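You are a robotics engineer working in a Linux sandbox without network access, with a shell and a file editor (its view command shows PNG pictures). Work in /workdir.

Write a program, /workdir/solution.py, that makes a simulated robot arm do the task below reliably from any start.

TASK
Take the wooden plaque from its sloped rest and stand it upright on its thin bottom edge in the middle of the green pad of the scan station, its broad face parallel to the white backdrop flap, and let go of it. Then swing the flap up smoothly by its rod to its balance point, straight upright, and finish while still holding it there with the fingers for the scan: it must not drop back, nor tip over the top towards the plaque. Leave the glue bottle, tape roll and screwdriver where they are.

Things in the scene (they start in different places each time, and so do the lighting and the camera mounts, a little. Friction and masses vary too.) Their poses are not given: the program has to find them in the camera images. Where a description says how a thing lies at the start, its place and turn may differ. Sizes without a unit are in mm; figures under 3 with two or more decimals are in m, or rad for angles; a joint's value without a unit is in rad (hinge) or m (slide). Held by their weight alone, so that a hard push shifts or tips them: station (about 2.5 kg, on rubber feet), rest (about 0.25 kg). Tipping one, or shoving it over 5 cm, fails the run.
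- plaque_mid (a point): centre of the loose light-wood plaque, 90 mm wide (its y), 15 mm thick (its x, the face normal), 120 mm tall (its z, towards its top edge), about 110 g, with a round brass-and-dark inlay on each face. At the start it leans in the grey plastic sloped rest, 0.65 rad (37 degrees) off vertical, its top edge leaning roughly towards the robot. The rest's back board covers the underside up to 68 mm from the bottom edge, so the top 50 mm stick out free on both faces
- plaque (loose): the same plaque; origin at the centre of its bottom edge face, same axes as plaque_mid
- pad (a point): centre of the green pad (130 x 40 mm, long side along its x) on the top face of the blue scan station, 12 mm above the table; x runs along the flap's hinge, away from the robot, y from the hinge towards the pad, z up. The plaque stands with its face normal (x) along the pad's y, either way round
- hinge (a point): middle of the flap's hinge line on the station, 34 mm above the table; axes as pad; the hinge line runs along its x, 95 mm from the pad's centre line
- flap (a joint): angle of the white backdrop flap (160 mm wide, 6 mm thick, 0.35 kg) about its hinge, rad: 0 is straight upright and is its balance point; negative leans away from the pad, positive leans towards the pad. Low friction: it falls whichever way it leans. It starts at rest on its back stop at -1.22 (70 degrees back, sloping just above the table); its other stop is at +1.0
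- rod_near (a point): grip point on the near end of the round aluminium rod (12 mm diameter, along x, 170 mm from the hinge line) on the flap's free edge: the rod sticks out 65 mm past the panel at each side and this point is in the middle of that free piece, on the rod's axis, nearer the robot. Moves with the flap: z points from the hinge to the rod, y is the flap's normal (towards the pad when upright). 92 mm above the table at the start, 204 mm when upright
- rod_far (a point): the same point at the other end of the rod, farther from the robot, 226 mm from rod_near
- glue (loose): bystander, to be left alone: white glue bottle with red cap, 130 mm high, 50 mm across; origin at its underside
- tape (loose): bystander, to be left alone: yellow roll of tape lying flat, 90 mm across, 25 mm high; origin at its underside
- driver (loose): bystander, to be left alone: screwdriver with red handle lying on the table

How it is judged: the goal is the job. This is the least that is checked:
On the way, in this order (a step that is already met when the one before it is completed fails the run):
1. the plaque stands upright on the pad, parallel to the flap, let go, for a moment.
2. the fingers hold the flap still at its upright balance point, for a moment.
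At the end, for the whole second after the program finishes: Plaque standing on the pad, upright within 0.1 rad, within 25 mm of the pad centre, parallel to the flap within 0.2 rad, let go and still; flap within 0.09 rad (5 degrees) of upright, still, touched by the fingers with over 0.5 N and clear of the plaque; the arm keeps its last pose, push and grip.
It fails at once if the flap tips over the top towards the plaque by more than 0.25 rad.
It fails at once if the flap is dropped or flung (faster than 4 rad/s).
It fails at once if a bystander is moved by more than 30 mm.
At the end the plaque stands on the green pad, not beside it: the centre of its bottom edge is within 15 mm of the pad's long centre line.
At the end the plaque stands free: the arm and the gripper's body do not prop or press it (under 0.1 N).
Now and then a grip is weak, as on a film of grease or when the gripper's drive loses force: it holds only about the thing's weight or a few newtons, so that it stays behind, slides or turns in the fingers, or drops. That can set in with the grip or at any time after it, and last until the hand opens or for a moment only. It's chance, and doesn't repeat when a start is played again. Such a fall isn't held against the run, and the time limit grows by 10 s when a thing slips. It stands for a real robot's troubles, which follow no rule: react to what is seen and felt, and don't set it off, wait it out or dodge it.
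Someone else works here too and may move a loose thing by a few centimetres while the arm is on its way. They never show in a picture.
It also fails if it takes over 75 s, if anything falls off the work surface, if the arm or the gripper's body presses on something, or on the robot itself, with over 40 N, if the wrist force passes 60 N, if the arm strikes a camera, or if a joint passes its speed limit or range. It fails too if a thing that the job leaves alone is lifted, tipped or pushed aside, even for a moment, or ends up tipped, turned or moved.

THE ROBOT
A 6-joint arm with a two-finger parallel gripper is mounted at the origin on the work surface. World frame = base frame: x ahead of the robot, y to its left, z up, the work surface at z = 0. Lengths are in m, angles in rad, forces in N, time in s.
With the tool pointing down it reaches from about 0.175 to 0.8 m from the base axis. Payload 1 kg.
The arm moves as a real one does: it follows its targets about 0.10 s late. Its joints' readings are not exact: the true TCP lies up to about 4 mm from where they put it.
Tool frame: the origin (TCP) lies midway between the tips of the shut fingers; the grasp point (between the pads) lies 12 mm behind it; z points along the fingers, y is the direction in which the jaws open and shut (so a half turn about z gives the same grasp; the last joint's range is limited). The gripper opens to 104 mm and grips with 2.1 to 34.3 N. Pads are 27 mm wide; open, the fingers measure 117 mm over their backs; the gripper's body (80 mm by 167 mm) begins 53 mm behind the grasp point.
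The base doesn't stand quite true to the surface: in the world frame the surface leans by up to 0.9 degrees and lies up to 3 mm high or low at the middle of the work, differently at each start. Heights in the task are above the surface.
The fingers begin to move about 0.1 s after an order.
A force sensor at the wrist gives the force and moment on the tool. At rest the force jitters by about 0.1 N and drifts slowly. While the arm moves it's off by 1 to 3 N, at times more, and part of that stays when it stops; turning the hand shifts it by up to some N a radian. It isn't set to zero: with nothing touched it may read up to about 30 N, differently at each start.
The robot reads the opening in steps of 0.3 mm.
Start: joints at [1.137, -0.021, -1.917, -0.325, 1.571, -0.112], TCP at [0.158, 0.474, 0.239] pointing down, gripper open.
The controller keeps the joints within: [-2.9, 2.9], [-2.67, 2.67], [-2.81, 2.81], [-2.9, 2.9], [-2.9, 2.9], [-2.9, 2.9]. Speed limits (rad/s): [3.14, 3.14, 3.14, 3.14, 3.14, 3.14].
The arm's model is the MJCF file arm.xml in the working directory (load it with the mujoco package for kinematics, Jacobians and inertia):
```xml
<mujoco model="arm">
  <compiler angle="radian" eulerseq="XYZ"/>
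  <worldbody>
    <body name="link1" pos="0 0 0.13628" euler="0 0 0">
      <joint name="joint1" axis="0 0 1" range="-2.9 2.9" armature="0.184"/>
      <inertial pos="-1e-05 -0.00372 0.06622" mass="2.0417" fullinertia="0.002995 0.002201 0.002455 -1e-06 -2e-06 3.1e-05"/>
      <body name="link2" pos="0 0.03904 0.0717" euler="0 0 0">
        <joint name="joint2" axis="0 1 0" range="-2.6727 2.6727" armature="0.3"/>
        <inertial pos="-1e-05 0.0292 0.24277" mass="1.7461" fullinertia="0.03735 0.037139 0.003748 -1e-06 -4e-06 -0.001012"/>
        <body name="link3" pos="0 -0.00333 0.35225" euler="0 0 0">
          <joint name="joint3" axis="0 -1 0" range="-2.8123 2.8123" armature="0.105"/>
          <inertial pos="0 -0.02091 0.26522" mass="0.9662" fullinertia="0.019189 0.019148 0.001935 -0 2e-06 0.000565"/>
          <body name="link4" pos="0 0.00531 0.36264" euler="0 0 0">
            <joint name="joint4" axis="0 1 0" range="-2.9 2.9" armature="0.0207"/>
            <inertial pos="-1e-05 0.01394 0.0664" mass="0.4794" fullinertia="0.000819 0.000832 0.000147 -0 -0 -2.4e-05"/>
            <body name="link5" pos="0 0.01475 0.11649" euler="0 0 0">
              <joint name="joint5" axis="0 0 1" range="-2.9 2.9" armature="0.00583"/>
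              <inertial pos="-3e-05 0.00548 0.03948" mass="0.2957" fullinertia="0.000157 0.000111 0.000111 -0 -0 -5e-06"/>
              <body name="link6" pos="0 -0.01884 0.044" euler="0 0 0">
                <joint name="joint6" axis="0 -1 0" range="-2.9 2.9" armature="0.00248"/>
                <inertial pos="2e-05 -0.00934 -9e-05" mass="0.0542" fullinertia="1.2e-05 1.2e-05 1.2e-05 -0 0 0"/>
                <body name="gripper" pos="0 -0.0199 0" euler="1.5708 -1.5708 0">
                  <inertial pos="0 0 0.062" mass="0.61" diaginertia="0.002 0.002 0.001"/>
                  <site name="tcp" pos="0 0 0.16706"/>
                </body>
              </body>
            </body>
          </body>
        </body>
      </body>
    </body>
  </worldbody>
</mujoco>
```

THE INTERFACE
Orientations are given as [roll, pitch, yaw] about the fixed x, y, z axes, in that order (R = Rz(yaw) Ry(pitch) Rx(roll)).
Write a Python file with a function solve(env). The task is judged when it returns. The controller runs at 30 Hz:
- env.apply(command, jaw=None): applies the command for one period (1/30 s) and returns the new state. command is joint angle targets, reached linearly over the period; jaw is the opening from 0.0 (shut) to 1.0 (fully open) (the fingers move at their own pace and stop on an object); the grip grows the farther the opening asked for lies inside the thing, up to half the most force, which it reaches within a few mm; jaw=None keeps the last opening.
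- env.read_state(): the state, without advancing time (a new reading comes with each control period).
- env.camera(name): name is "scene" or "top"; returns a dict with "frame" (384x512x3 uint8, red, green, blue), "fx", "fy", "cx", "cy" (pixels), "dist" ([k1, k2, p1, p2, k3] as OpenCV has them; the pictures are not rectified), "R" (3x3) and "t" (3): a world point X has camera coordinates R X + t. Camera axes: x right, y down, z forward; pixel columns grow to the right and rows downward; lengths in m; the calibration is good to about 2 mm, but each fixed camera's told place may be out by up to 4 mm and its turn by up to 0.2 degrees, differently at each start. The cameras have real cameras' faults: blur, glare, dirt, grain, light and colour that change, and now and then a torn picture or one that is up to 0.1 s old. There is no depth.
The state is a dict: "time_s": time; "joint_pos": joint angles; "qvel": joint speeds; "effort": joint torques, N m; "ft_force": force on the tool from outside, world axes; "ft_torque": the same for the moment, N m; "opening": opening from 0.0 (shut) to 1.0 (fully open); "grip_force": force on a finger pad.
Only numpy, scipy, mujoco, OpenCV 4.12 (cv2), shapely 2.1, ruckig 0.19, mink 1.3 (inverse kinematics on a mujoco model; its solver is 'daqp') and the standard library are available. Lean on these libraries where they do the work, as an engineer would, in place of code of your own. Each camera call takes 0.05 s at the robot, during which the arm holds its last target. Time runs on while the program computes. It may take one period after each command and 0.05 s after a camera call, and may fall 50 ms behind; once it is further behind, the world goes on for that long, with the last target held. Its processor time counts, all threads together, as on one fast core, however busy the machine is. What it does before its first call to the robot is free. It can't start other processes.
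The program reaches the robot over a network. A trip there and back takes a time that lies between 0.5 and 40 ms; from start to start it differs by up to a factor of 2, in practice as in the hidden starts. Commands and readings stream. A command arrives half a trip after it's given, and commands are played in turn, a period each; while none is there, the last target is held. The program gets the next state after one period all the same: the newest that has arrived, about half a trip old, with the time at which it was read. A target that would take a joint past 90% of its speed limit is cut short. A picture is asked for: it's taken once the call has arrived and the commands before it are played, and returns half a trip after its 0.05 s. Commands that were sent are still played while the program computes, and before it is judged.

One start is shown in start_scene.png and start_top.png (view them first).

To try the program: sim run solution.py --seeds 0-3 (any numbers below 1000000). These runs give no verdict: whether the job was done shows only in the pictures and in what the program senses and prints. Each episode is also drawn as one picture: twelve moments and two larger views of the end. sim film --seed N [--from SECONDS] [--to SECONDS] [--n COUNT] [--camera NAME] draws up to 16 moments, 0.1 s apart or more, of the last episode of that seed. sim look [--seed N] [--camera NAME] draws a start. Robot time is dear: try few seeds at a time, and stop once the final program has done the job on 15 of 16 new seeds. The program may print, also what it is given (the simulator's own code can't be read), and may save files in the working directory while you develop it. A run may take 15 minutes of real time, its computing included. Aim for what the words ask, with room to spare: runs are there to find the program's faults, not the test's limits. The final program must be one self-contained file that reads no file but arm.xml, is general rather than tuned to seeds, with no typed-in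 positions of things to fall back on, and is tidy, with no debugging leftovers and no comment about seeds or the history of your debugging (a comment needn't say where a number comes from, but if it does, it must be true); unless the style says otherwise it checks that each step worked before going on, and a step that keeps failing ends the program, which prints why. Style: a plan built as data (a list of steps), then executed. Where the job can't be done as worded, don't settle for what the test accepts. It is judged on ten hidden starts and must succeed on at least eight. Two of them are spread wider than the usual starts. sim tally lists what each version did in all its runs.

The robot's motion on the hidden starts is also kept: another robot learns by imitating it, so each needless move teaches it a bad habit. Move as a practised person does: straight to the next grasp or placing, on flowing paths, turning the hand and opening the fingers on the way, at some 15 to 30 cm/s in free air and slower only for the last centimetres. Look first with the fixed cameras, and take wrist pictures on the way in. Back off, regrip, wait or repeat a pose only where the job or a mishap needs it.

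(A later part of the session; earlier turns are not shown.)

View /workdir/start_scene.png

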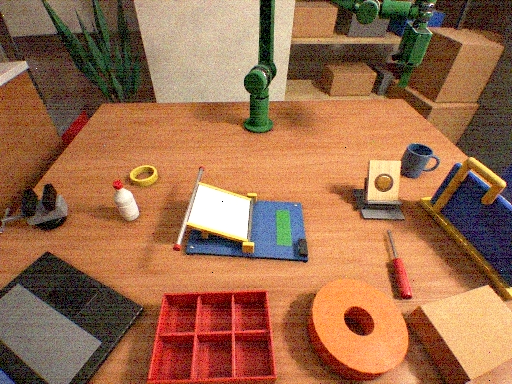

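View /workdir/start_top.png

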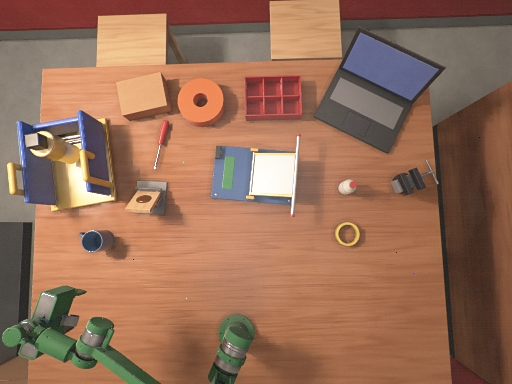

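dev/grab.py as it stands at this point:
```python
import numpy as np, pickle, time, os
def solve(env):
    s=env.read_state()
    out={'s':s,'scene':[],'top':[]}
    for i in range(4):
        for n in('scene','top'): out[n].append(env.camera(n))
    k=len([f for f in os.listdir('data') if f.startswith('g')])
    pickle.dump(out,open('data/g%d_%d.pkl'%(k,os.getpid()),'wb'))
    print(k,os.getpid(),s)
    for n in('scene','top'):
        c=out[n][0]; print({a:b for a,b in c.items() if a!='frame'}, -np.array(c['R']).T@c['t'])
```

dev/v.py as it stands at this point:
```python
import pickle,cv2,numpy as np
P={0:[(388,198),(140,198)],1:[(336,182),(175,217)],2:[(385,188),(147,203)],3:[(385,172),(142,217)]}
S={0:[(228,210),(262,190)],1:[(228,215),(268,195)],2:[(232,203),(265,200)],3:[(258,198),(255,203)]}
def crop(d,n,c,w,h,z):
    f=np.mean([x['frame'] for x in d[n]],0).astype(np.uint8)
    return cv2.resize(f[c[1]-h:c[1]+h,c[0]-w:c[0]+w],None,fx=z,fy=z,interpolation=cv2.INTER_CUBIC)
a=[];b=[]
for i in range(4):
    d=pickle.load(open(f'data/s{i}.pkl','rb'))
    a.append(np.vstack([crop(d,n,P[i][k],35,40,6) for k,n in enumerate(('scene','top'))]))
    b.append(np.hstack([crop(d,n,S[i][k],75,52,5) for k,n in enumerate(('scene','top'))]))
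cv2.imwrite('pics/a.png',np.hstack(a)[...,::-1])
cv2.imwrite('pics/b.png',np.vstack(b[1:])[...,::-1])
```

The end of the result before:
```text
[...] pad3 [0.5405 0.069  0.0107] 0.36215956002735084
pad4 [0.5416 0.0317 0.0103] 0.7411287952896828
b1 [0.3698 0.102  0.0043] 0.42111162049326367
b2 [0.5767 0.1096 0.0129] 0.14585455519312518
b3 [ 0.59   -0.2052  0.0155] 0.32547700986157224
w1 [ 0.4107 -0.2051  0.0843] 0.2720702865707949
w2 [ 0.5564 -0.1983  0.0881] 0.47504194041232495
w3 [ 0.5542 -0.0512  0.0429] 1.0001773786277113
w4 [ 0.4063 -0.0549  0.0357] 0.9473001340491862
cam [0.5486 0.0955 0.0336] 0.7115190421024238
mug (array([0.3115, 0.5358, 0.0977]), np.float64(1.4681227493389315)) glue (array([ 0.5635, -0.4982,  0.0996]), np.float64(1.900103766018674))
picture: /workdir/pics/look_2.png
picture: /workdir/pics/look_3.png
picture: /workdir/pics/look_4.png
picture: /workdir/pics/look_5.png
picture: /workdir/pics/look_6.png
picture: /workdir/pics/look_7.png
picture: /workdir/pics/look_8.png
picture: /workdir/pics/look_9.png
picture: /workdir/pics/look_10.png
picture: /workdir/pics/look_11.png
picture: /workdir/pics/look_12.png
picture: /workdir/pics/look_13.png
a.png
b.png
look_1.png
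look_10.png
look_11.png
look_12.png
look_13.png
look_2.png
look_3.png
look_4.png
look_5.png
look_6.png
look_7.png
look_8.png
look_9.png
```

```bash
cd /workdir; python -c "
import cv2,numpy as np
I=[cv2.imread(f'pics/look_{i}.png') for i in range(2,14)]
cv2.imwrite('pics/a.png',np.vstack([np.hstack(I[i:i+3]) for i in range(0,12,3)]))"
```

View /workdir/pics/a.png

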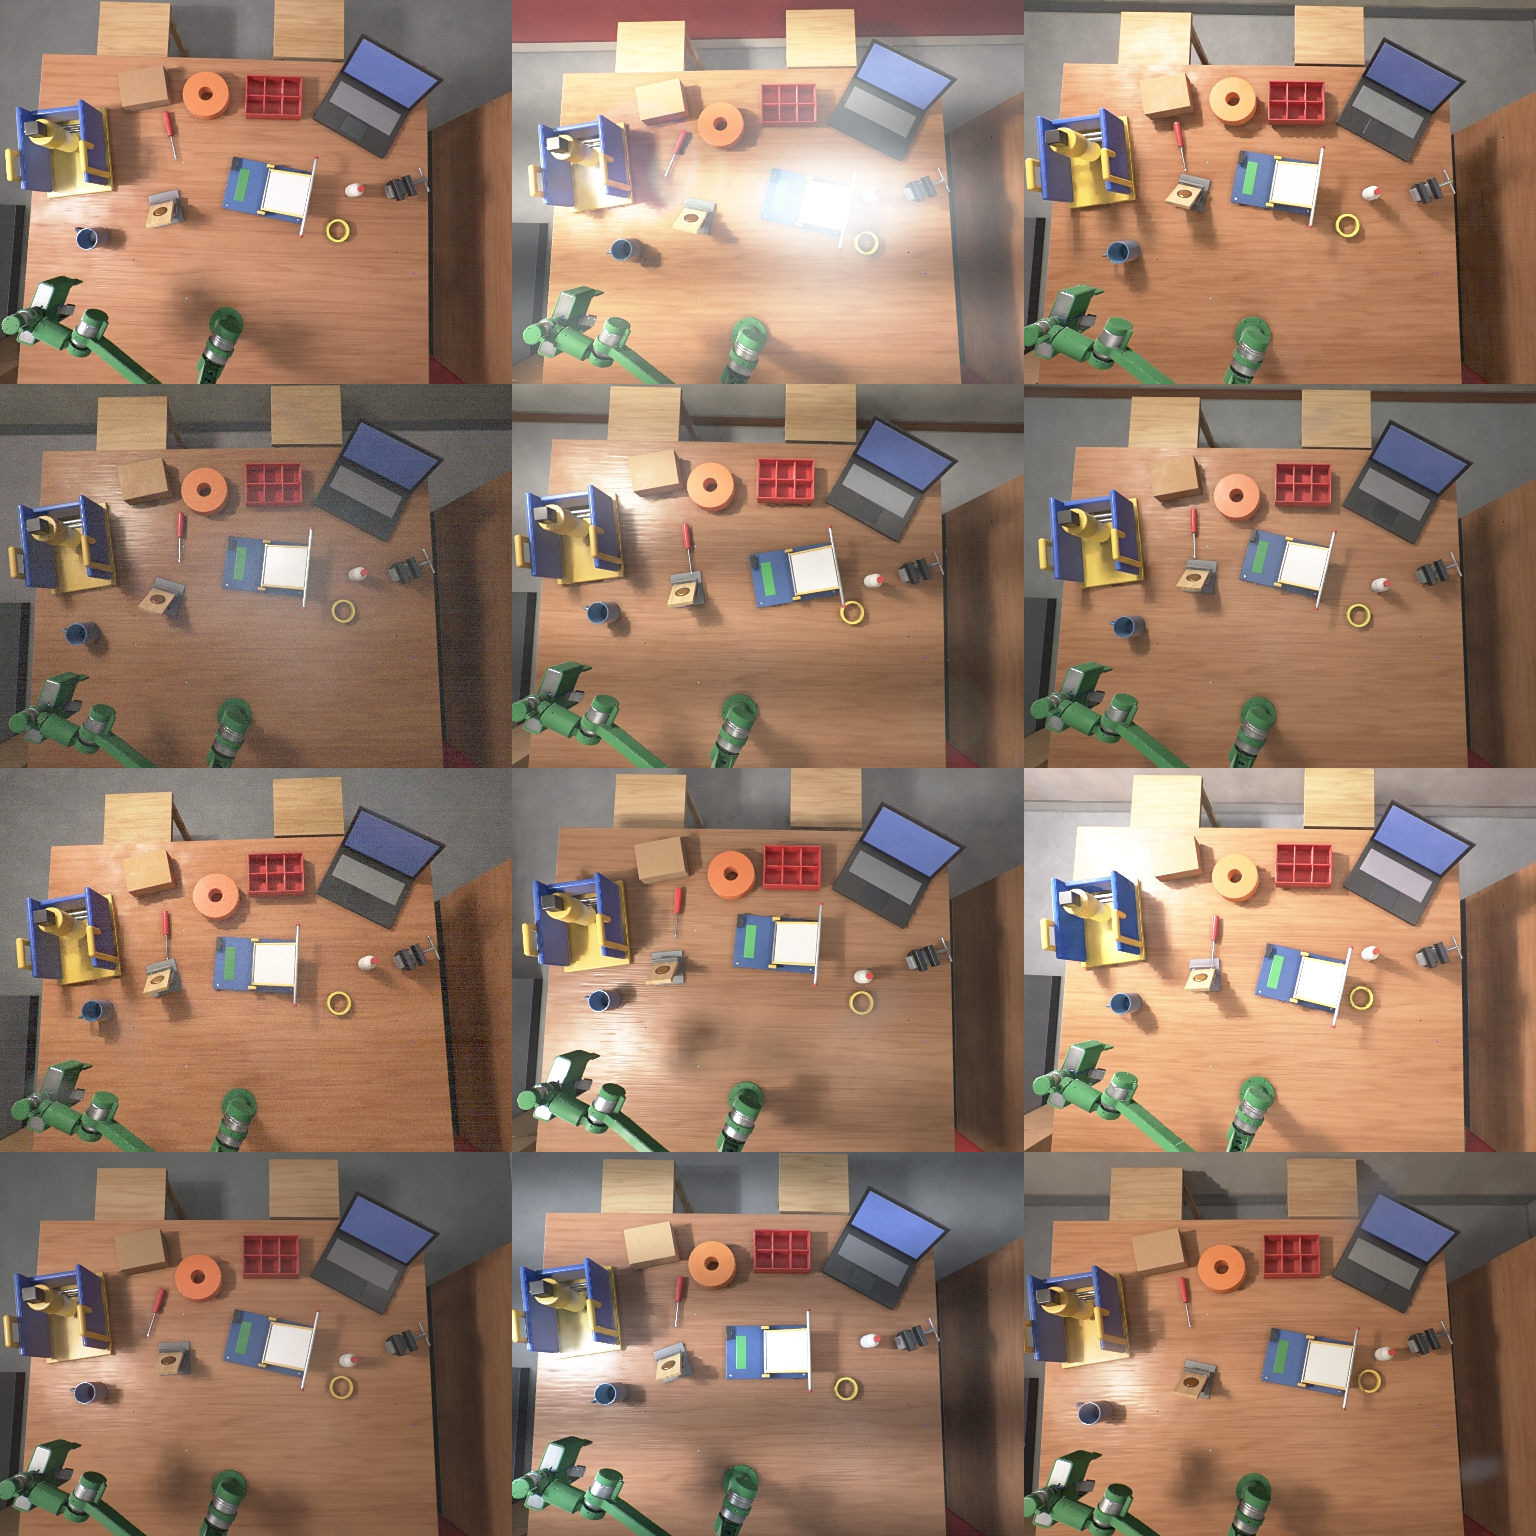

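```bash
cd /workdir; cat > dev/grab.py <<'E'
import numpy as np, pickle, os
def solve(env):
    out={'scene':[],'top':[]}
    for i in range(2):
        for n in('scene','top'): out[n].append(env.camera(n))
    f='data/g%d.pkl'%os.getpid()
    pickle.dump(out,open(f,'wb')); print('FILE',f)
E
sim run dev/grab.py --seeds 10-21 | awk '/^seed/{s=$2;sub(":","",s)} /FILE/{system("mv "$2" data/s"s".pkl")}'; ls data
python -c "
import cv2,numpy as np,pickle,mujoco
I=[pickle.load(open(f'data/s{i}.pkl','rb'))['scene'][0]['frame'][60:300,:,::-1] for i in range(10,22)]
cv2.imwrite('pics/a.png',np.vstack([np.hstack(I[i:i+3]) for i in range(0,12,3)]))
m=mujoco.MjModel.from_xml_path('arm.xml');d=mujoco.MjData(m);d.qpos[:]=[1.137, -0.021, -1.917, -0.325, 1.571, -0.112];mujoco.mj_forward(m,d);print(d.site_xpos,d.site_xmat.reshape(3,3).round(2),d.xpos)"
```

View /workdir/pics/a.png

```text
s0.pkl
s1.pkl
s10.pkl
s11.pkl
s12.pkl
s13.pkl
s14.pkl
s15.pkl
s16.pkl
s17.pkl
s18.pkl
s19.pkl
s2.pkl
s20.pkl
s21.pkl
s3.pkl
[[0.15812241 0.47413829 0.23845552]] [[ 0.32  0.95 -0.  ]
 [ 0.95 -0.32 -0.  ]
 [-0.   -0.   -1.  ]] [[ 0.          0.          0.        ]
 [ 0.          0.          0.13628   ]
 [-0.03542398  0.01640924  0.20798   ]
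 [-0.03551139  0.00829798  0.56015233]
 [ 0.10410553  0.32233394  0.4442882 ]
 [ 0.13968463  0.43423394  0.44426448]
 [ 0.15817355  0.47415664  0.42541552]
 [ 0.15816817  0.47415466  0.40551552]]
```

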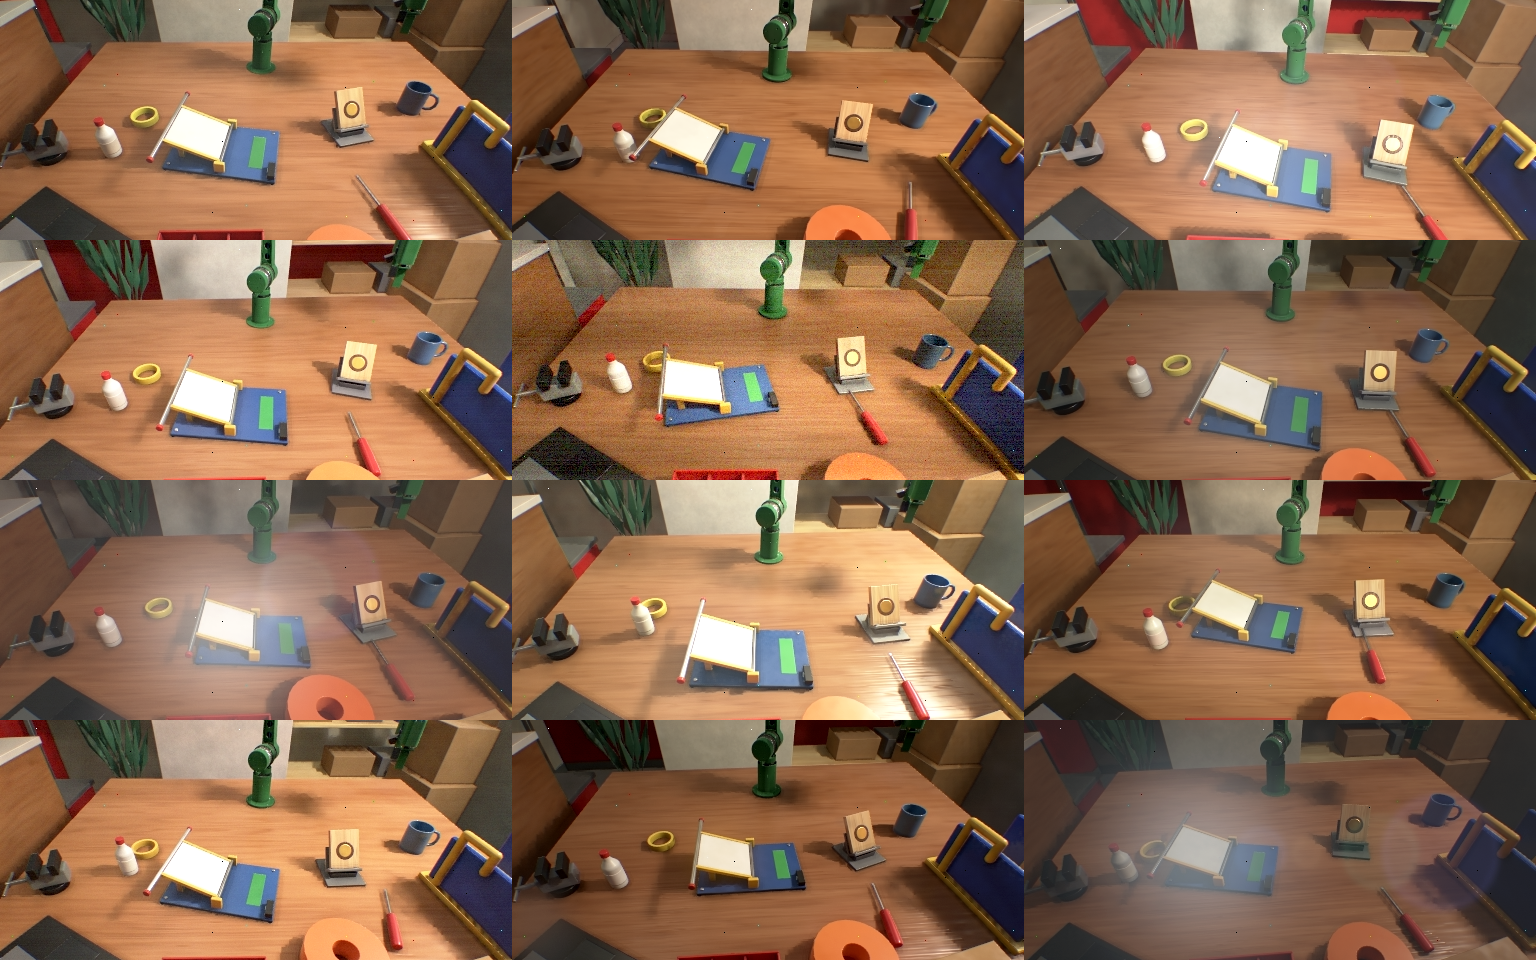

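```bash
cd /workdir; cat > dev/vision.py <<'E'
from dataclasses import dataclass
import cv2
import numpy as np
from scipy.spatial.transform import Rotation

X, Y, Z = np.eye(3)

# Plaque: origin at its centre, x the face normal, z towards the top edge.
THICK, WIDE, TALL = 0.015, 0.090, 0.120
RING_RADIUS = 0.024
RING_Z = 0.0
REST_LEAN = 0.65
REST_HEIGHT = 0.077
# Station: origin on the table under the middle of the hinge.
PAD = np.array([0.0, 0.095, 0.012])
HINGE = np.array([0.0, 0.0, 0.034])
FLAP_DOWN = -1.22
ROD_RADIUS = 0.170
PLATE = (-0.105, 0.105, -0.160, 0.153)
PANEL = (0.073, 0.012, 0.164, 0.003)
REST_FOOT = (-0.052, 0.078, 0.060, 0.005)


def rot(axis, angle):
    return cv2.Rodrigues(np.asarray(axis, float) * angle)[0]


@dataclass
class Pose:
    p: np.ndarray
    R: np.ndarray

    def __call__(self, points):
        return np.asarray(points) @ self.R.T + self.p

    def __matmul__(self, other):
        return Pose(self(other.p), self.R @ other.R)

    def inverse(self):
        return Pose(-self.R.T @ self.p, self.R.T)

    def shifted(self, offset):
        return Pose(self.p + offset, self.R)


class View:
    """One calibrated picture; `shift` corrects the told calibration, in pixels."""

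    def __init__(self, name, shot, shift=(0.0, 0.0)):
        self.name = name
        self.image = cv2.GaussianBlur(shot["frame"].astype(np.float32), (0, 0), 0.6)
        self.R, self.t = np.asarray(shot["R"]), np.asarray(shot["t"])
        self.eye = -self.R.T @ self.t
        self.focal = np.array([shot["fx"], shot["fy"]])
        self.centre = np.array([shot["cx"], shot["cy"]])
        self.dist = np.asarray(shot["dist"])
        self.shift = np.array(shift, float)

    def project(self, points):
        c = points @ self.R.T + self.t
        x, y = c[..., 0] / c[..., 2], c[..., 1] / c[..., 2]
        k1, k2, p1, p2, k3 = self.dist
        r2 = x * x + y * y
        k = 1 + r2 * (k1 + r2 * (k2 + r2 * k3))
        u = x * k + 2 * p1 * x * y + p2 * (r2 + 2 * x * x)
        v = y * k + 2 * p2 * x * y + p1 * (r2 + 2 * y * y)
        return np.stack([u, v], -1) * self.focal + self.centre + self.shift

    def sample(self, pixels):
        flat = pixels.reshape(len(pixels), -1, 2).astype(np.float32)
        colours = cv2.remap(self.image, flat, None, cv2.INTER_LINEAR, borderMode=cv2.BORDER_REPLICATE)
        return colours.reshape(*pixels.shape[:-1], 3)

    def colours(self, points):
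        return self.sample(self.project(points))


def pieces(corners, closed=False, length=0.018):
    """Cut a polyline into short pieces (n, 2, 3), leaving out its corners."""
    corners = np.array(corners, float)
    out = []
    for a, b in zip(corners, np.roll(corners, -1, 0)[:None if closed else -1]):
        span = np.linalg.norm(b - a)
        s = np.linspace(0.003, span - 0.003, max(1, round(span / length)) + 1) / span
        cuts = a + s[:, None] * (b - a)
        out.append(np.stack([cuts[:-1], cuts[1:]], 1))
    return np.concatenate(out)


def rectangle(x0, x1, y0, y1, z):
    return [(x0, y0, z), (x1, y0, z), (x1, y1, z), (x0, y1, z)]


def circle(radius, side, n=16):
    a = np.arange(n) * 2 * np.pi / n
    return np.stack([np.full(n, side * (THICK / 2 + 0.0005)), radius * np.cos(a), RING_Z + radius * np.sin(a)], 1)


def flap_pose(angle):
    return Pose(HINGE, rot(X, -angle))


def station_outline(view, pose):
    x0, x1, y0, y1 = PLATE
    w, r0, r1, h = PANEL
    z = PAD[2]
    flap = flap_pose(FLAP_DOWN)
    steps = [pieces(rectangle(-0.065, 0.065, PAD[1] - 0.02, PAD[1] + 0.02, z), closed=True),
             pieces([(x0, 0.03, z), (x0, y1, z), (0.04, y1, z)]),
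             flap(pieces([(w, h, r0), (w, h, r1)])), flap(pieces([(-w, h, r0), (-w, h, r1)])),
             flap(pieces([(-w, h, r1), (w, h, r1)]))]
    if view.name == "top":
        steps += [pieces([(x1, 0.03, z), (x1, 0.12, z)]), pieces([(x0, -0.03, z), (x0, y0 + 0.02, z)])]
    return np.concatenate(steps), np.empty((0, 2, 3))


def plaque_outline(view, pose, low=-TALL / 2, high=TALL / 2):
    """The plaque's edges that face the camera, between two heights, and the ring on the face seen."""
    eye = pose.inverse()(view.eye)
    half = np.array([THICK, WIDE, TALL]) / 2
    steps = []
    for along in range(3):
        i, j = (along + 1) % 3, (along + 2) % 3
        for si, sj in ((1, 1), (1, -1), (-1, 1), (-1, -1)):
            if (si * eye[i] > half[i]) != (sj * eye[j] > half[j]):
                ends = np.zeros((2, 3))
                ends[:, i], ends[:, j], ends[:, along] = si * half[i], sj * half[j], (-half[along], half[along])
                steps.append(pieces(ends, length=0.014))
    steps = np.concatenate(steps)
    height = steps[:, :, 2].mean(1)
    steps = steps[(height > low - 1e-6) & (height < high + 1e-6)]
    if abs(eye[0]) < 0.25 * np.linalg.norm(eye):
        return steps, np.empty((0, 2, 3))
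    ring = circle(RING_RADIUS, np.sign(eye[0]))
    return steps, np.stack([ring, np.roll(ring, 1, 0)], 1)


def resting_outline(view, pose):
    """The plaque's free edges and the front corners of the rest's foot."""
    steps, ring = plaque_outline(view, pose, low=-0.045)
    back, front, half, z = REST_FOOT
    foot = pieces([(front, -half, z - REST_HEIGHT), (front, half, z - REST_HEIGHT)])
    return np.concatenate([steps, foot @ rot(Y, -REST_LEAN)]), ring


# Brightness and two colour differences, scaled to be about equally noisy.
OPPONENT = np.array([[0.33, 0.33, 0.33], [0.7, -0.7, 0.0], [0.3, 0.3, -0.6]], np.float32).T


def match(view, segments, dark_line, reach):
    """Look across each piece for a colour step or a dark line: its pixel, normal and weight."""
    ends = view.project(segments)
    middle, along = ends.mean(1), ends[:, 1] - ends[:, 0]
    normal = along[:, ::-1] * (1, -1) / (np.linalg.norm(along, axis=1, keepdims=True) + 1e-9)
    across = np.arange(-reach - 2, reach + 2.1, 0.5)
    grid = (middle[:, None, None] + across[:, None, None] * normal[:, None, None]
            + np.linspace(-0.4, 0.4, 4)[:, None] * along[:, None, None])
    profile = view.sample(grid).mean(2) @ OPPONENT
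    if dark_line:
        light = profile[..., 0]
        strength = np.maximum((light[:, :-6] + light[:, 6:]) / 2 - light[:, 3:-3], 0)
    else:
        strength = np.linalg.norm(profile[:, 4:-2] - profile[:, 2:-4], axis=2)
    across = across[3:-3]
    inner = strength[:, 1:-1]
    peaks = inner * (inner >= strength[:, :-2]) * (inner > strength[:, 2:])
    best = np.argmax(peaks * np.exp(-(across[1:-1] / reach) ** 2), 1)
    rows = np.arange(len(best))
    a, b, c = (strength[rows, best + k] for k in range(3))
    offset = across[best + 1] + 0.25 * np.clip((a - c) / np.minimum(a - 2 * b + c, -1e-6), -1, 1)
    power = peaks[rows, best] ** 2
    return middle + offset[:, None] * normal, normal, power / (power + 10.0 ** 2)


@dataclass
class Fit:
    pose: Pose
    support: dict
    shifts: dict

    @property
    def best(self):
        return max(self.support.values())

    @property
    def total(self):
        return sum(self.support.values())


def fit(views, outline, pose, spread, shift_spread=0.4, reaches=(4, 3, 2, 1.5)):
    """Fit an outline to the pictures. `spread` is how far the pose may stray from the guess
    (x, y, z, and turns about them); each picture may slide by about `shift_spread` pixels."""
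    spread = np.r_[spread, np.full(2 * len(views), shift_spread)]
    models = [outline(view, pose) for view in views]
    state = np.zeros(len(spread))

    def moved(s):
        return Pose(pose.p + s[:3], rot(s[3:6], 1.0) @ pose.R)

    for reach in reaches:
        found = []
        for k, (view, model) in enumerate(zip(views, models)):
            slide = state[6 + 2 * k:8 + 2 * k]
            view.shift += slide
            parts = [match(view, moved(state)(m), dark, reach) for dark, m in enumerate(model) if len(m)]
            view.shift -= slide
            found.append([np.concatenate(model).mean(1), *map(np.concatenate, zip(*parts))])
        weight = np.concatenate([f[3] for f in found])
        owner = np.concatenate([np.full(len(f[0]), k) for k, f in enumerate(found)])
        probes = [moved(state)] + [moved(state[:6] + d) for d in 1e-4 * np.eye(6)]
        errors = np.concatenate([
            ((view.project(np.array([probe(points) for probe in probes])) + state[6 + 2 * k:8 + 2 * k] - pixels)
             * normals).sum(2) for k, (view, (points, pixels, normals, _)) in enumerate(zip(views, found))], 1)
        normals = np.concatenate([f[2] for f in found])
        jacobian = np.hstack([(errors[1:] - errors[0]).T / 1e-4]
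                             + [normals * (owner == k)[:, None] for k in range(len(views))]) * spread
        error, step = errors[0], np.zeros(len(state))
        for scale in (reach / 2, reach / 3, reach / 4):
            w = weight / (1 + (error / scale) ** 2) ** 2 / 0.6 ** 2
            step = -np.linalg.solve(jacobian.T * w @ jacobian + np.eye(len(state)),
                                    jacobian.T * w @ errors[0] + state / spread)
            error = errors[0] + jacobian @ step
        state += step * spread
    agree = weight * np.exp(-(error / 0.8) ** 2)
    return Fit(moved(state), {v.name: agree[owner == k].mean() for k, v in enumerate(views)},
               {v.name: v.shift + state[6 + 2 * k:8 + 2 * k] for k, v in enumerate(views)})


def table_grid(step, z):
    x, y = np.meshgrid(np.arange(0.15, 0.80, step), np.arange(-0.55, 0.62, step), indexing="ij")
    return np.stack([x, y, np.full_like(x, z)], -1)


def find_station(views):
    """Search for a green bar in blue surroundings, then fit the station's edges."""
    step = 0.005
    grid = table_grid(step, PAD[2])
    x, y = np.meshgrid(*[np.arange(-18, 19) * step] * 2, indexing="ij")
    layers = []
    for view in views:
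        r, g, b = cv2.split(view.colours(grid))
        layers.append((np.clip(g - np.maximum(r, b), 0, 25), np.clip(b - np.maximum(r, g), 0, 15)))
    guesses = []
    for yaw in np.arange(-1.2, 1.21, 0.1):
        u, v = np.abs(x * np.cos(yaw) + y * np.sin(yaw)), np.abs(y * np.cos(yaw) - x * np.sin(yaw))
        bar = (u < 0.065) & (v < 0.02)
        rim = (u < 0.085) & (v < 0.04) & ~bar
        kernel = (bar / bar.sum() - rim / rim.sum()).astype(np.float32)
        score = sum(np.sqrt(np.maximum(cv2.filter2D(green, -1, kernel), 0)
                            * np.maximum(cv2.filter2D(blue, -1, -kernel), 0)) for green, blue in layers)
        guesses.append((score.max(), yaw, grid.reshape(-1, 3)[score.argmax()]))
    score, yaw, pad = max(guesses, key=lambda guess: guess[0])
    R = rot(Z, yaw)
    result = fit(views, station_outline, Pose(pad - R @ PAD, R), (0.02, 0.02, 0.003, 0.008, 0.008, 0.2),
                 shift_spread=0.9, reaches=(4, 3, 3, 2, 2, 1.5))
    result.score = score
    return result


def ring_contrast(views, centres, R):
    """How well a dark ring on light wood shows in each view, for plaques at `centres` turned by R."""
    scores = []
    for view in views:
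        side = np.sign((view.eye - centres.mean(0)) @ R[:, 0])
        rings = np.stack([circle(r, side, 12) for r in (0.014, RING_RADIUS, 0.034)]) @ R.T
        colours = view.colours(centres[:, None, None] + rings)
        inside, ring, outside = np.moveaxis(colours[..., 0] + colours[..., 1], 1, 0)
        dip = (outside - ring + np.minimum(inside - ring, outside - ring)) / (outside + 40)
        wooden = (colours[:, 2, :, 0] - colours[:, 2, :, 2]).mean(1) > 0
        scores.append(np.clip(dip.mean(1) - dip.std(1), 0, 0.4) * wooden)
    return np.array(scores)


def ring_places(views, height, R, count, near=None):
    """The likeliest places for the centre of a plaque turned by about R, at a given height."""
    step = 0.004
    grid = table_grid(step, height)
    if near is not None:
        rows, columns = (np.abs(grid[:, 0, 0] - near[0]) < 0.09), (np.abs(grid[0, :, 1] - near[1]) < 0.09)
        grid = grid[rows][:, columns]
    ring = circle(RING_RADIUS, 1) @ R.T
    places = []
    for view in views:
        darkness = cv2.morphologyEx(np.log(view.image[..., 1] + 20), cv2.MORPH_BLACKHAT, np.ones((15, 15)))
        ...
E
python - <<'E'
s=open('/workdir/dev/vision.py').read()
s=s[:s.index('def ring_places')]+'''def ring_places(views, height, R, count, near=None):
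    """The likeliest places for the centre of a plaque turned by about R, at a given height."""
    grid = table_grid(0.004, height)
    if near is not None:
        grid = grid[np.abs(grid[:, 0, 0] - near[0]) < 0.09][:, np.abs(grid[0, :, 1] - near[1]) < 0.09]
    places = []
    for view in views:
        # A cheap sieve first: the middle of the inlay is yellow and has something dark close by.
        red, green, blue = cv2.split(view.colours(grid + R[:, 0] * THICK / 2))
        dark = cv2.morphologyEx(np.log(green + 20), cv2.MORPH_BLACKHAT, np.ones((7, 7)))
        sieve = (cv2.blur(dark, (15, 15)) > 0.025) & (red >= blue) & (green > 0.9 * blue)
        centres = grid[sieve][:30000]
        score = ring_contrast([view], centres, R)[0] if len(centres) else []
        for _ in range(min(count, len(centres))):
            best = np.argmax(score)
            places.append(centres[best])
            score[np.linalg.norm(centres - centres[best], axis=1) < 0.03] = -1
    return places


def ring_score(views, result):
    nudges = 0.0015 * np.array([0 * Y, Y, -Y, Z, -Z])
    return ring_contrast(views, result.pose(nudges), result.pose.R).max(1).sum()


def find_resting(views, near=None):
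    """Find the plaque leaning in its rest."""
    lean = rot(Y, -REST_LEAN)
    spread = (0.02, 0.02, 0.004, 0.015, 0.015, 0.3)
    places = ring_places(views, REST_HEIGHT, lean, 2, near)
    fits = []
    for place in places:
        for yaw in (-0.5,-0.25,0,0.25,0.5):
            f = fit(views, resting_outline, Pose(place, rot(Z, yaw) @ lean), spread)
            f.score = ring_score(views, f)
            fits.append(f)
    return max(fits, key=lambda f: f.total + 2 * f.score)
'''
open('/workdir/dev/vision.py','w').write(s)
E
cat > dev/t.py <<'E'
import pickle,glob,time,sys
from vision import *
import vision as V
np.set_printoptions(precision=4,suppress=True)
def draw(v,outline,f,w,h,z):
    v.shift=f.shifts[v.name]
    c=v.project(f.pose.p).astype(int)
    im=cv2.resize(v.image[c[1]-h:c[1]+h,c[0]-w:c[0]+w].clip(0,255).astype(np.uint8),None,fx=z,fy=z,interpolation=cv2.INTER_CUBIC)
    for e in v.project(f.pose(np.concatenate(outline(v,f.pose)))):
        e=((e-c+(w,h)+.5)*z-.5).round().astype(int); cv2.line(im,tuple(e[0].tolist()),tuple(e[1].tolist()),(255,0,255),1)
    return im
if __name__=='__main__':
  A=[];B=[]
  for i in [0,1,2,3]+list(range(10,22)):
    d=pickle.load(open(f'data/s{i}.pkl','rb'))
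    vs=[View(n,d[n][0]) for n in('scene','top')]
    t=time.process_time();s=find_station(vs);t1=time.process_time()
    for v in vs:v.shift=s.shifts[v.name]
    p=find_resting(vs);t2=time.process_time()
    print(i,s.pose.p,'%.3f %.1f'%(np.arctan2(s.pose.R[1,0],s.pose.R[0,0]),s.score),np.array(list(s.support.values())).round(2),np.array(list(s.shifts.values())).ravel().round(1),'|',p.pose.p,'%.3f %.2f'%(np.arctan2(-p.pose.R[0,1],p.pose.R[1,1]),p.score),np.array(list(p.support.values())).round(2),'%.2f %.2f'%(t1-t,t2-t1))
    A.append(np.vstack([draw(v,station_outline,s,60,45,4) for v in vs]));B.append(np.vstack([draw(v,resting_outline,p,24,32,5) for v in vs]))
  cv2.imwrite('pics/a.png',np.vstack([np.hstack(A[i:i+4]) for i in (0,4)])[...,::-1])
  cv2.imwrite('pics/b.png',np.vstack([np.hstack(B[i:i+8]) for i in (0,8)])[...,::-1])
E
export OMP_NUM_THREADS=1 OPENBLAS_NUM_THREADS=1; python dev/t.py
```

View /workdir/pics/a.png

View /workdir/pics/b.png

```text
0 [ 0.5557 -0.1043  0.0029] -0.242 26.9 [0.7  0.62] [-0.3 -1.1 -0.4 -1.3] | [0.4879 0.3546 0.0727] 0.140 0.40 [0.48 0.22] 0.40 0.55
1 [ 0.5289 -0.1204 -0.0018] 0.220 31.2 [0.78 0.77] [-0.7  0.2 -1.2  0.6] | [0.4427 0.2146 0.0761] -0.045 0.69 [0.72 0.54] 0.42 0.33
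2 [ 0.526  -0.1123 -0.0013] -0.204 34.7 [0.7  0.81] [ 0.  -0.1  0.1 -0.4] | [0.4844 0.319  0.0809] -0.253 0.70 [0.65 0.56] 0.27 0.59
3 [ 0.4818 -0.047  -0.0015] 0.038 35.0 [0.76 0.75] [0.2 0.5 0.2 0.6] | [0.408  0.3606 0.0775] -0.186 0.68 [0.66 0.51] 0.38 0.45
10 [ 0.5332 -0.137  -0.0001] -0.174 34.7 [0.8 0.8] [ 0.3 -0.   0.5  0. ] | [0.4299 0.2527 0.0802] 0.242 0.66 [0.64 0.51] 0.41 0.49
11 [ 0.5094 -0.2167 -0.0017] -0.237 25.8 [0.64 0.28] [-0.3  0.7 -0.4  0.5] | [0.4382 0.211  0.0742] -0.216 0.60 [0.71 0.5 ] 0.41 0.31
12 [ 0.5844 -0.0724 -0.001 ] -0.168 34.9 [0.76 0.72] [-0.4  0.3 -0.2 -0.3] | [0.5225 0.2573 0.0727] -0.225 0.62 [0.64 0.54] 0.41 0.40
13 [ 0.5787 -0.1185  0.0005] -0.120 34.3 [0.84 0.58] [-0.2 -0.2 -0.2 -0.6] | [0.4445 0.2785 0.0783] -0.300 0.60 [0.81 0.49] 0.40 0.51
14 [ 0.529  -0.1904  0.0005] 0.177 34.0 [0.85 0.77] [-0.1  0.2 -0.3  0.2] | [0.4448 0.2156 0.0754] 0.178 0.64 [0.61 0.53] 0.39 0.55
15 [ 0.589  -0.0869 -0.0022] -0.227 34.5 [0.62 0.71] [-0.4  0.4 -0.6  0.4] | [0.5103 0.247  0.0785] -0.039 0.58 [0.55 0.44] 0.37 0.40
16 [ 0.5416 -0.0644 -0.0006] -0.081 31.6 [0.59 0.71] [0.7 0.4 1.  0.2] | [0.4775 0.294  0.0745] 0.256 0.58 [0.59 0.51] 0.38 0.58
17 [ 0.6021 -0.0948  0.0002] -0.063 33.6 [0.72 0.78] [-0.4  0.5 -0.9  0.9] | [0.4797 0.314  0.0802] 0.107 0.64 [0.59 0.43] 0.41 0.39
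18 [ 0.4588 -0.1499 -0.0008] -0.213 33.6 [0.69 0.69] [ 0.   0.6 -0.1  0.6] | [0.4387 0.2192 0.0779] 0.104 0.57 [0.6  0.53] 0.40 0.38
19 [ 0.5589 -0.1431 -0.0004] -0.219 33.7 [0.69 0.75] [-0.3 -0.4 -0.5 -0.1] | [0.4771 0.2224 0.0795] 0.071 0.63 [0.65 0.35] 0.42 0.50
20 [ 0.5034 -0.0967 -0.0005] 0.010 33.5 [0.77 0.75] [0.1 0.2 0.  0.6] | [0.4437 0.2578 0.0749] 0.379 0.57 [0.65 0.42] 0.32 0.39
21 [ 0.4894 -0.2037  0.0026] -0.206 26.0 [0.38 0.75] [-0.8 -0.8 -0.9 -0.3] | [0.4116 0.2185 0.0794] -0.199 0.67 [0.44 0.5 ] 0.43 0.41
```

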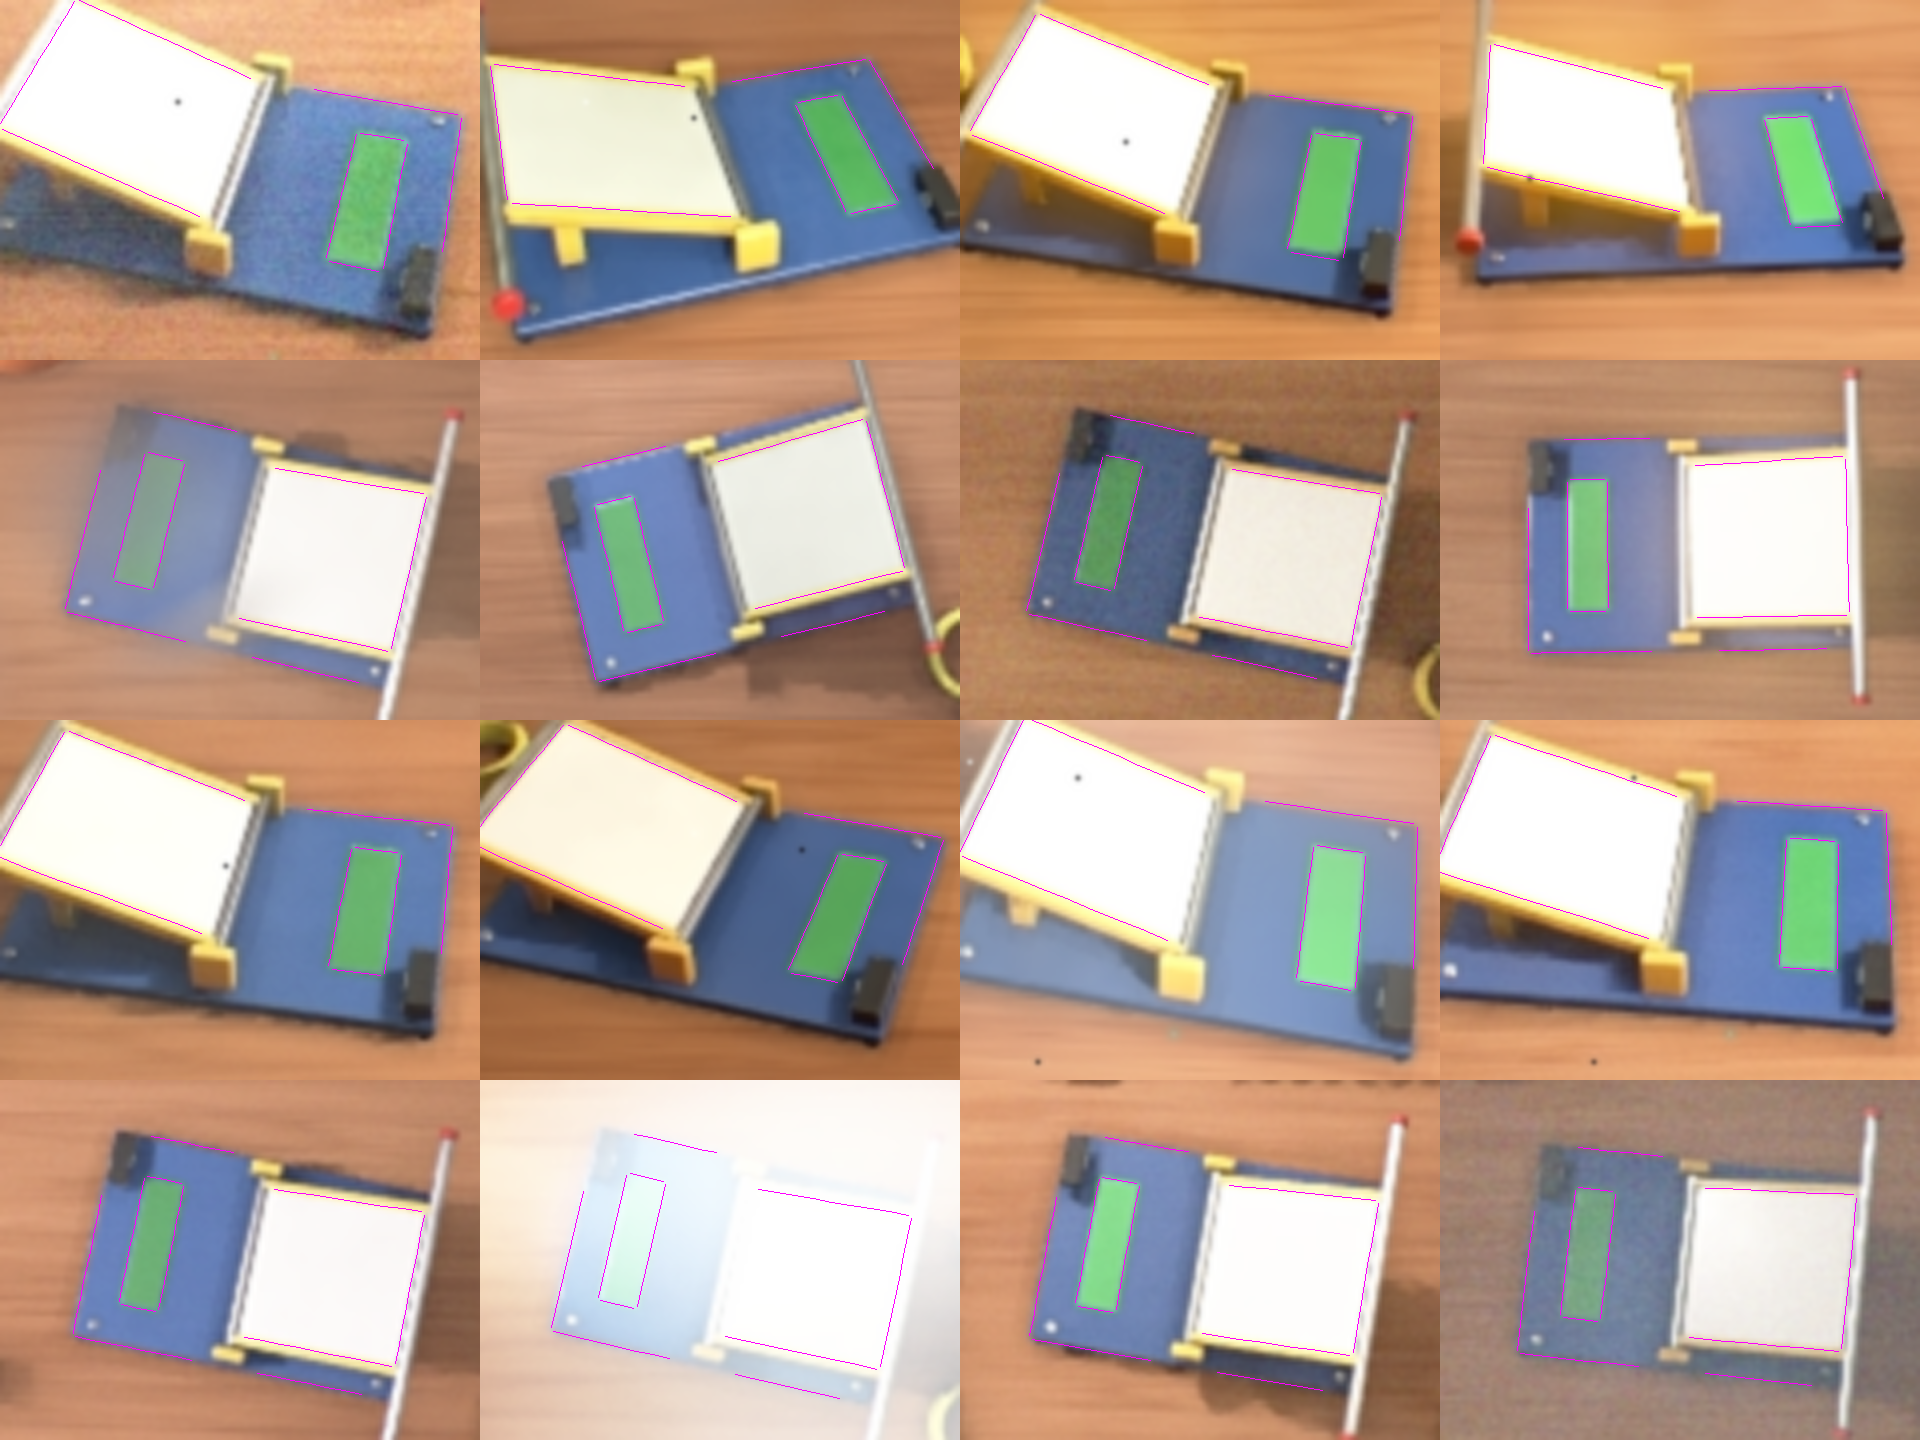

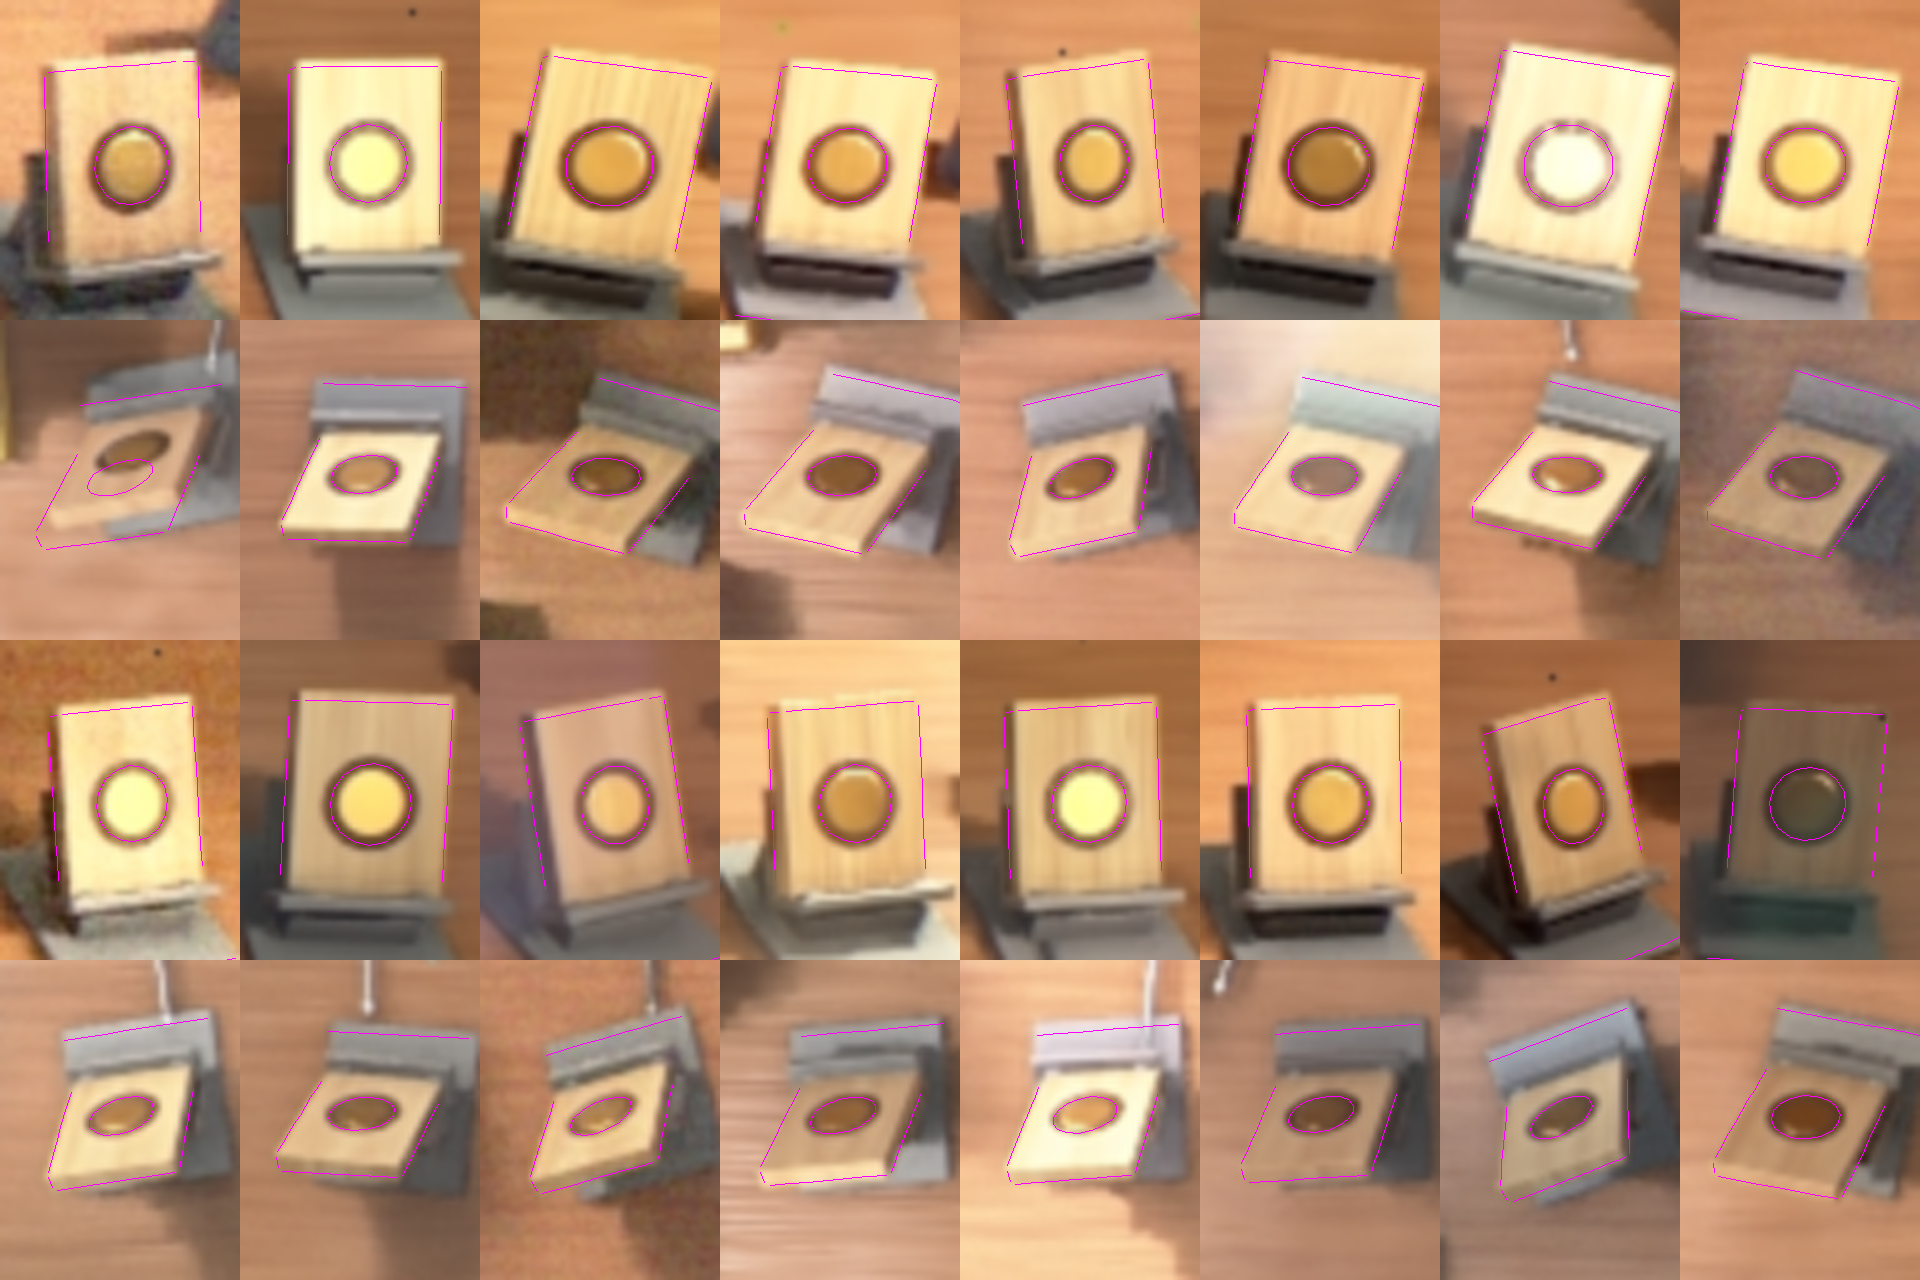

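```bash
cd /workdir; export OMP_NUM_THREADS=1 OPENBLAS_NUM_THREADS=1; cat > dev/dims.py <<'E'
import pickle,vision as V
from vision import *
cv2.setNumThreads(1)
D=[]
for i in [1,2,3]+list(range(10,22)):
    d=pickle.load(open(f'data/s{i}.pkl','rb'))
    vs=[View(n,d[n][0]) for n in('scene','top')]
    s=find_station(vs);p=find_resting(vs);D.append((vs,s,p))
def sp(): return np.mean([fit(vs,resting_outline,p.pose,(.02,.02,.02,.01,.01,.3),1.,reaches=(2,1.5,1.5)).total for vs,s,p in D])
def ss(): return np.mean([fit(vs,station_outline,s.pose,(.02,.02,.02,.01,.01,.3),1.,reaches=(2,1.5)).total for vs,s,p in D])
def tune(n,k,f,ds):
    v0=getattr(V,n);r=[]
    def st(d):
        if k is None:setattr(V,n,v0+d)
        else:
            l=list(v0);l[k]+=d;setattr(V,n,tuple(l))
    for d in ds: st(d);r.append(f())
    st(ds[np.argmax(r)]);print(n,k,getattr(V,n),np.round(r,2))
ds=np.arange(-4,5)*.001
for it in range(2):
    tune('RING_RADIUS',None,sp,ds/2);tune('REST_FOOT',1,sp,ds*(3-2*it));tune('RING_Z',None,sp,ds)
for n,k in [('PLATE',0),('PLATE',1),('PLATE',3),('PANEL',0),('PANEL',2),('PANEL',3)]: tune(n,k,ss,ds)
print(np.mean([fit(vs,resting_outline,p.pose,(.02,.02,.02,.01,.01,.3),1.).pose.p[2] for vs,s,p in D]),np.mean([fit(vs,station_outline,s.pose,(.02,.02,.02,.01,.01,.3),1.).pose.p[2] for vs,s,p in D]))
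E
python dev/dims.py
```

```text
RING_RADIUS None 0.024 [0.99 1.03 1.08 1.1  1.1  1.07 1.03 0.97 0.93]
REST_FOOT 1 (-0.052, np.float64(0.081), 0.06, 0.005) [1.02 1.01 1.02 1.04 1.1  1.17 1.17 1.15 1.11]
RING_Z None -0.003 [1.18 1.18 1.18 1.18 1.17 1.15 1.12 1.11 1.08]
RING_RADIUS None 0.024 [1.06 1.1  1.15 1.18 1.18 1.15 1.09 1.02 0.97]
REST_FOOT 1 (-0.052, np.float64(0.085), 0.06, 0.005) [1.1  1.11 1.13 1.15 1.18 1.22 1.26 1.29 1.3 ]
RING_Z None -0.003 [1.1  1.19 1.23 1.25 1.3  1.26 1.2  1.16 1.15]
PLATE 0 (np.float64(-0.105), 0.105, -0.16, 0.153) [1.31 1.36 1.41 1.43 1.44 1.43 1.41 1.37 1.33]
PLATE 1 (np.float64(-0.105), np.float64(0.105), -0.16, 0.153) [1.4  1.42 1.43 1.44 1.44 1.44 1.42 1.41 1.4 ]
PLATE 3 (np.float64(-0.105), np.float64(0.105), -0.16, np.float64(0.154)) [1.28 1.3  1.34 1.4  1.44 1.46 1.45 1.41 1.36]
PANEL 0 (np.float64(0.072), 0.012, 0.164, 0.003) [1.32 1.38 1.44 1.47 1.46 1.42 1.38 1.33 1.35]
PANEL 2 (np.float64(0.072), 0.012, np.float64(0.163), 0.003) [1.4  1.45 1.47 1.48 1.47 1.46 1.45 1.42 1.41]
PANEL 3 (np.float64(0.072), 0.012, np.float64(0.163), np.float64(0.005)) [1.42 1.44 1.45 1.46 1.48 1.48 1.48 1.45 1.43]
0.07965977351857569 0.00031608886699169167
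```

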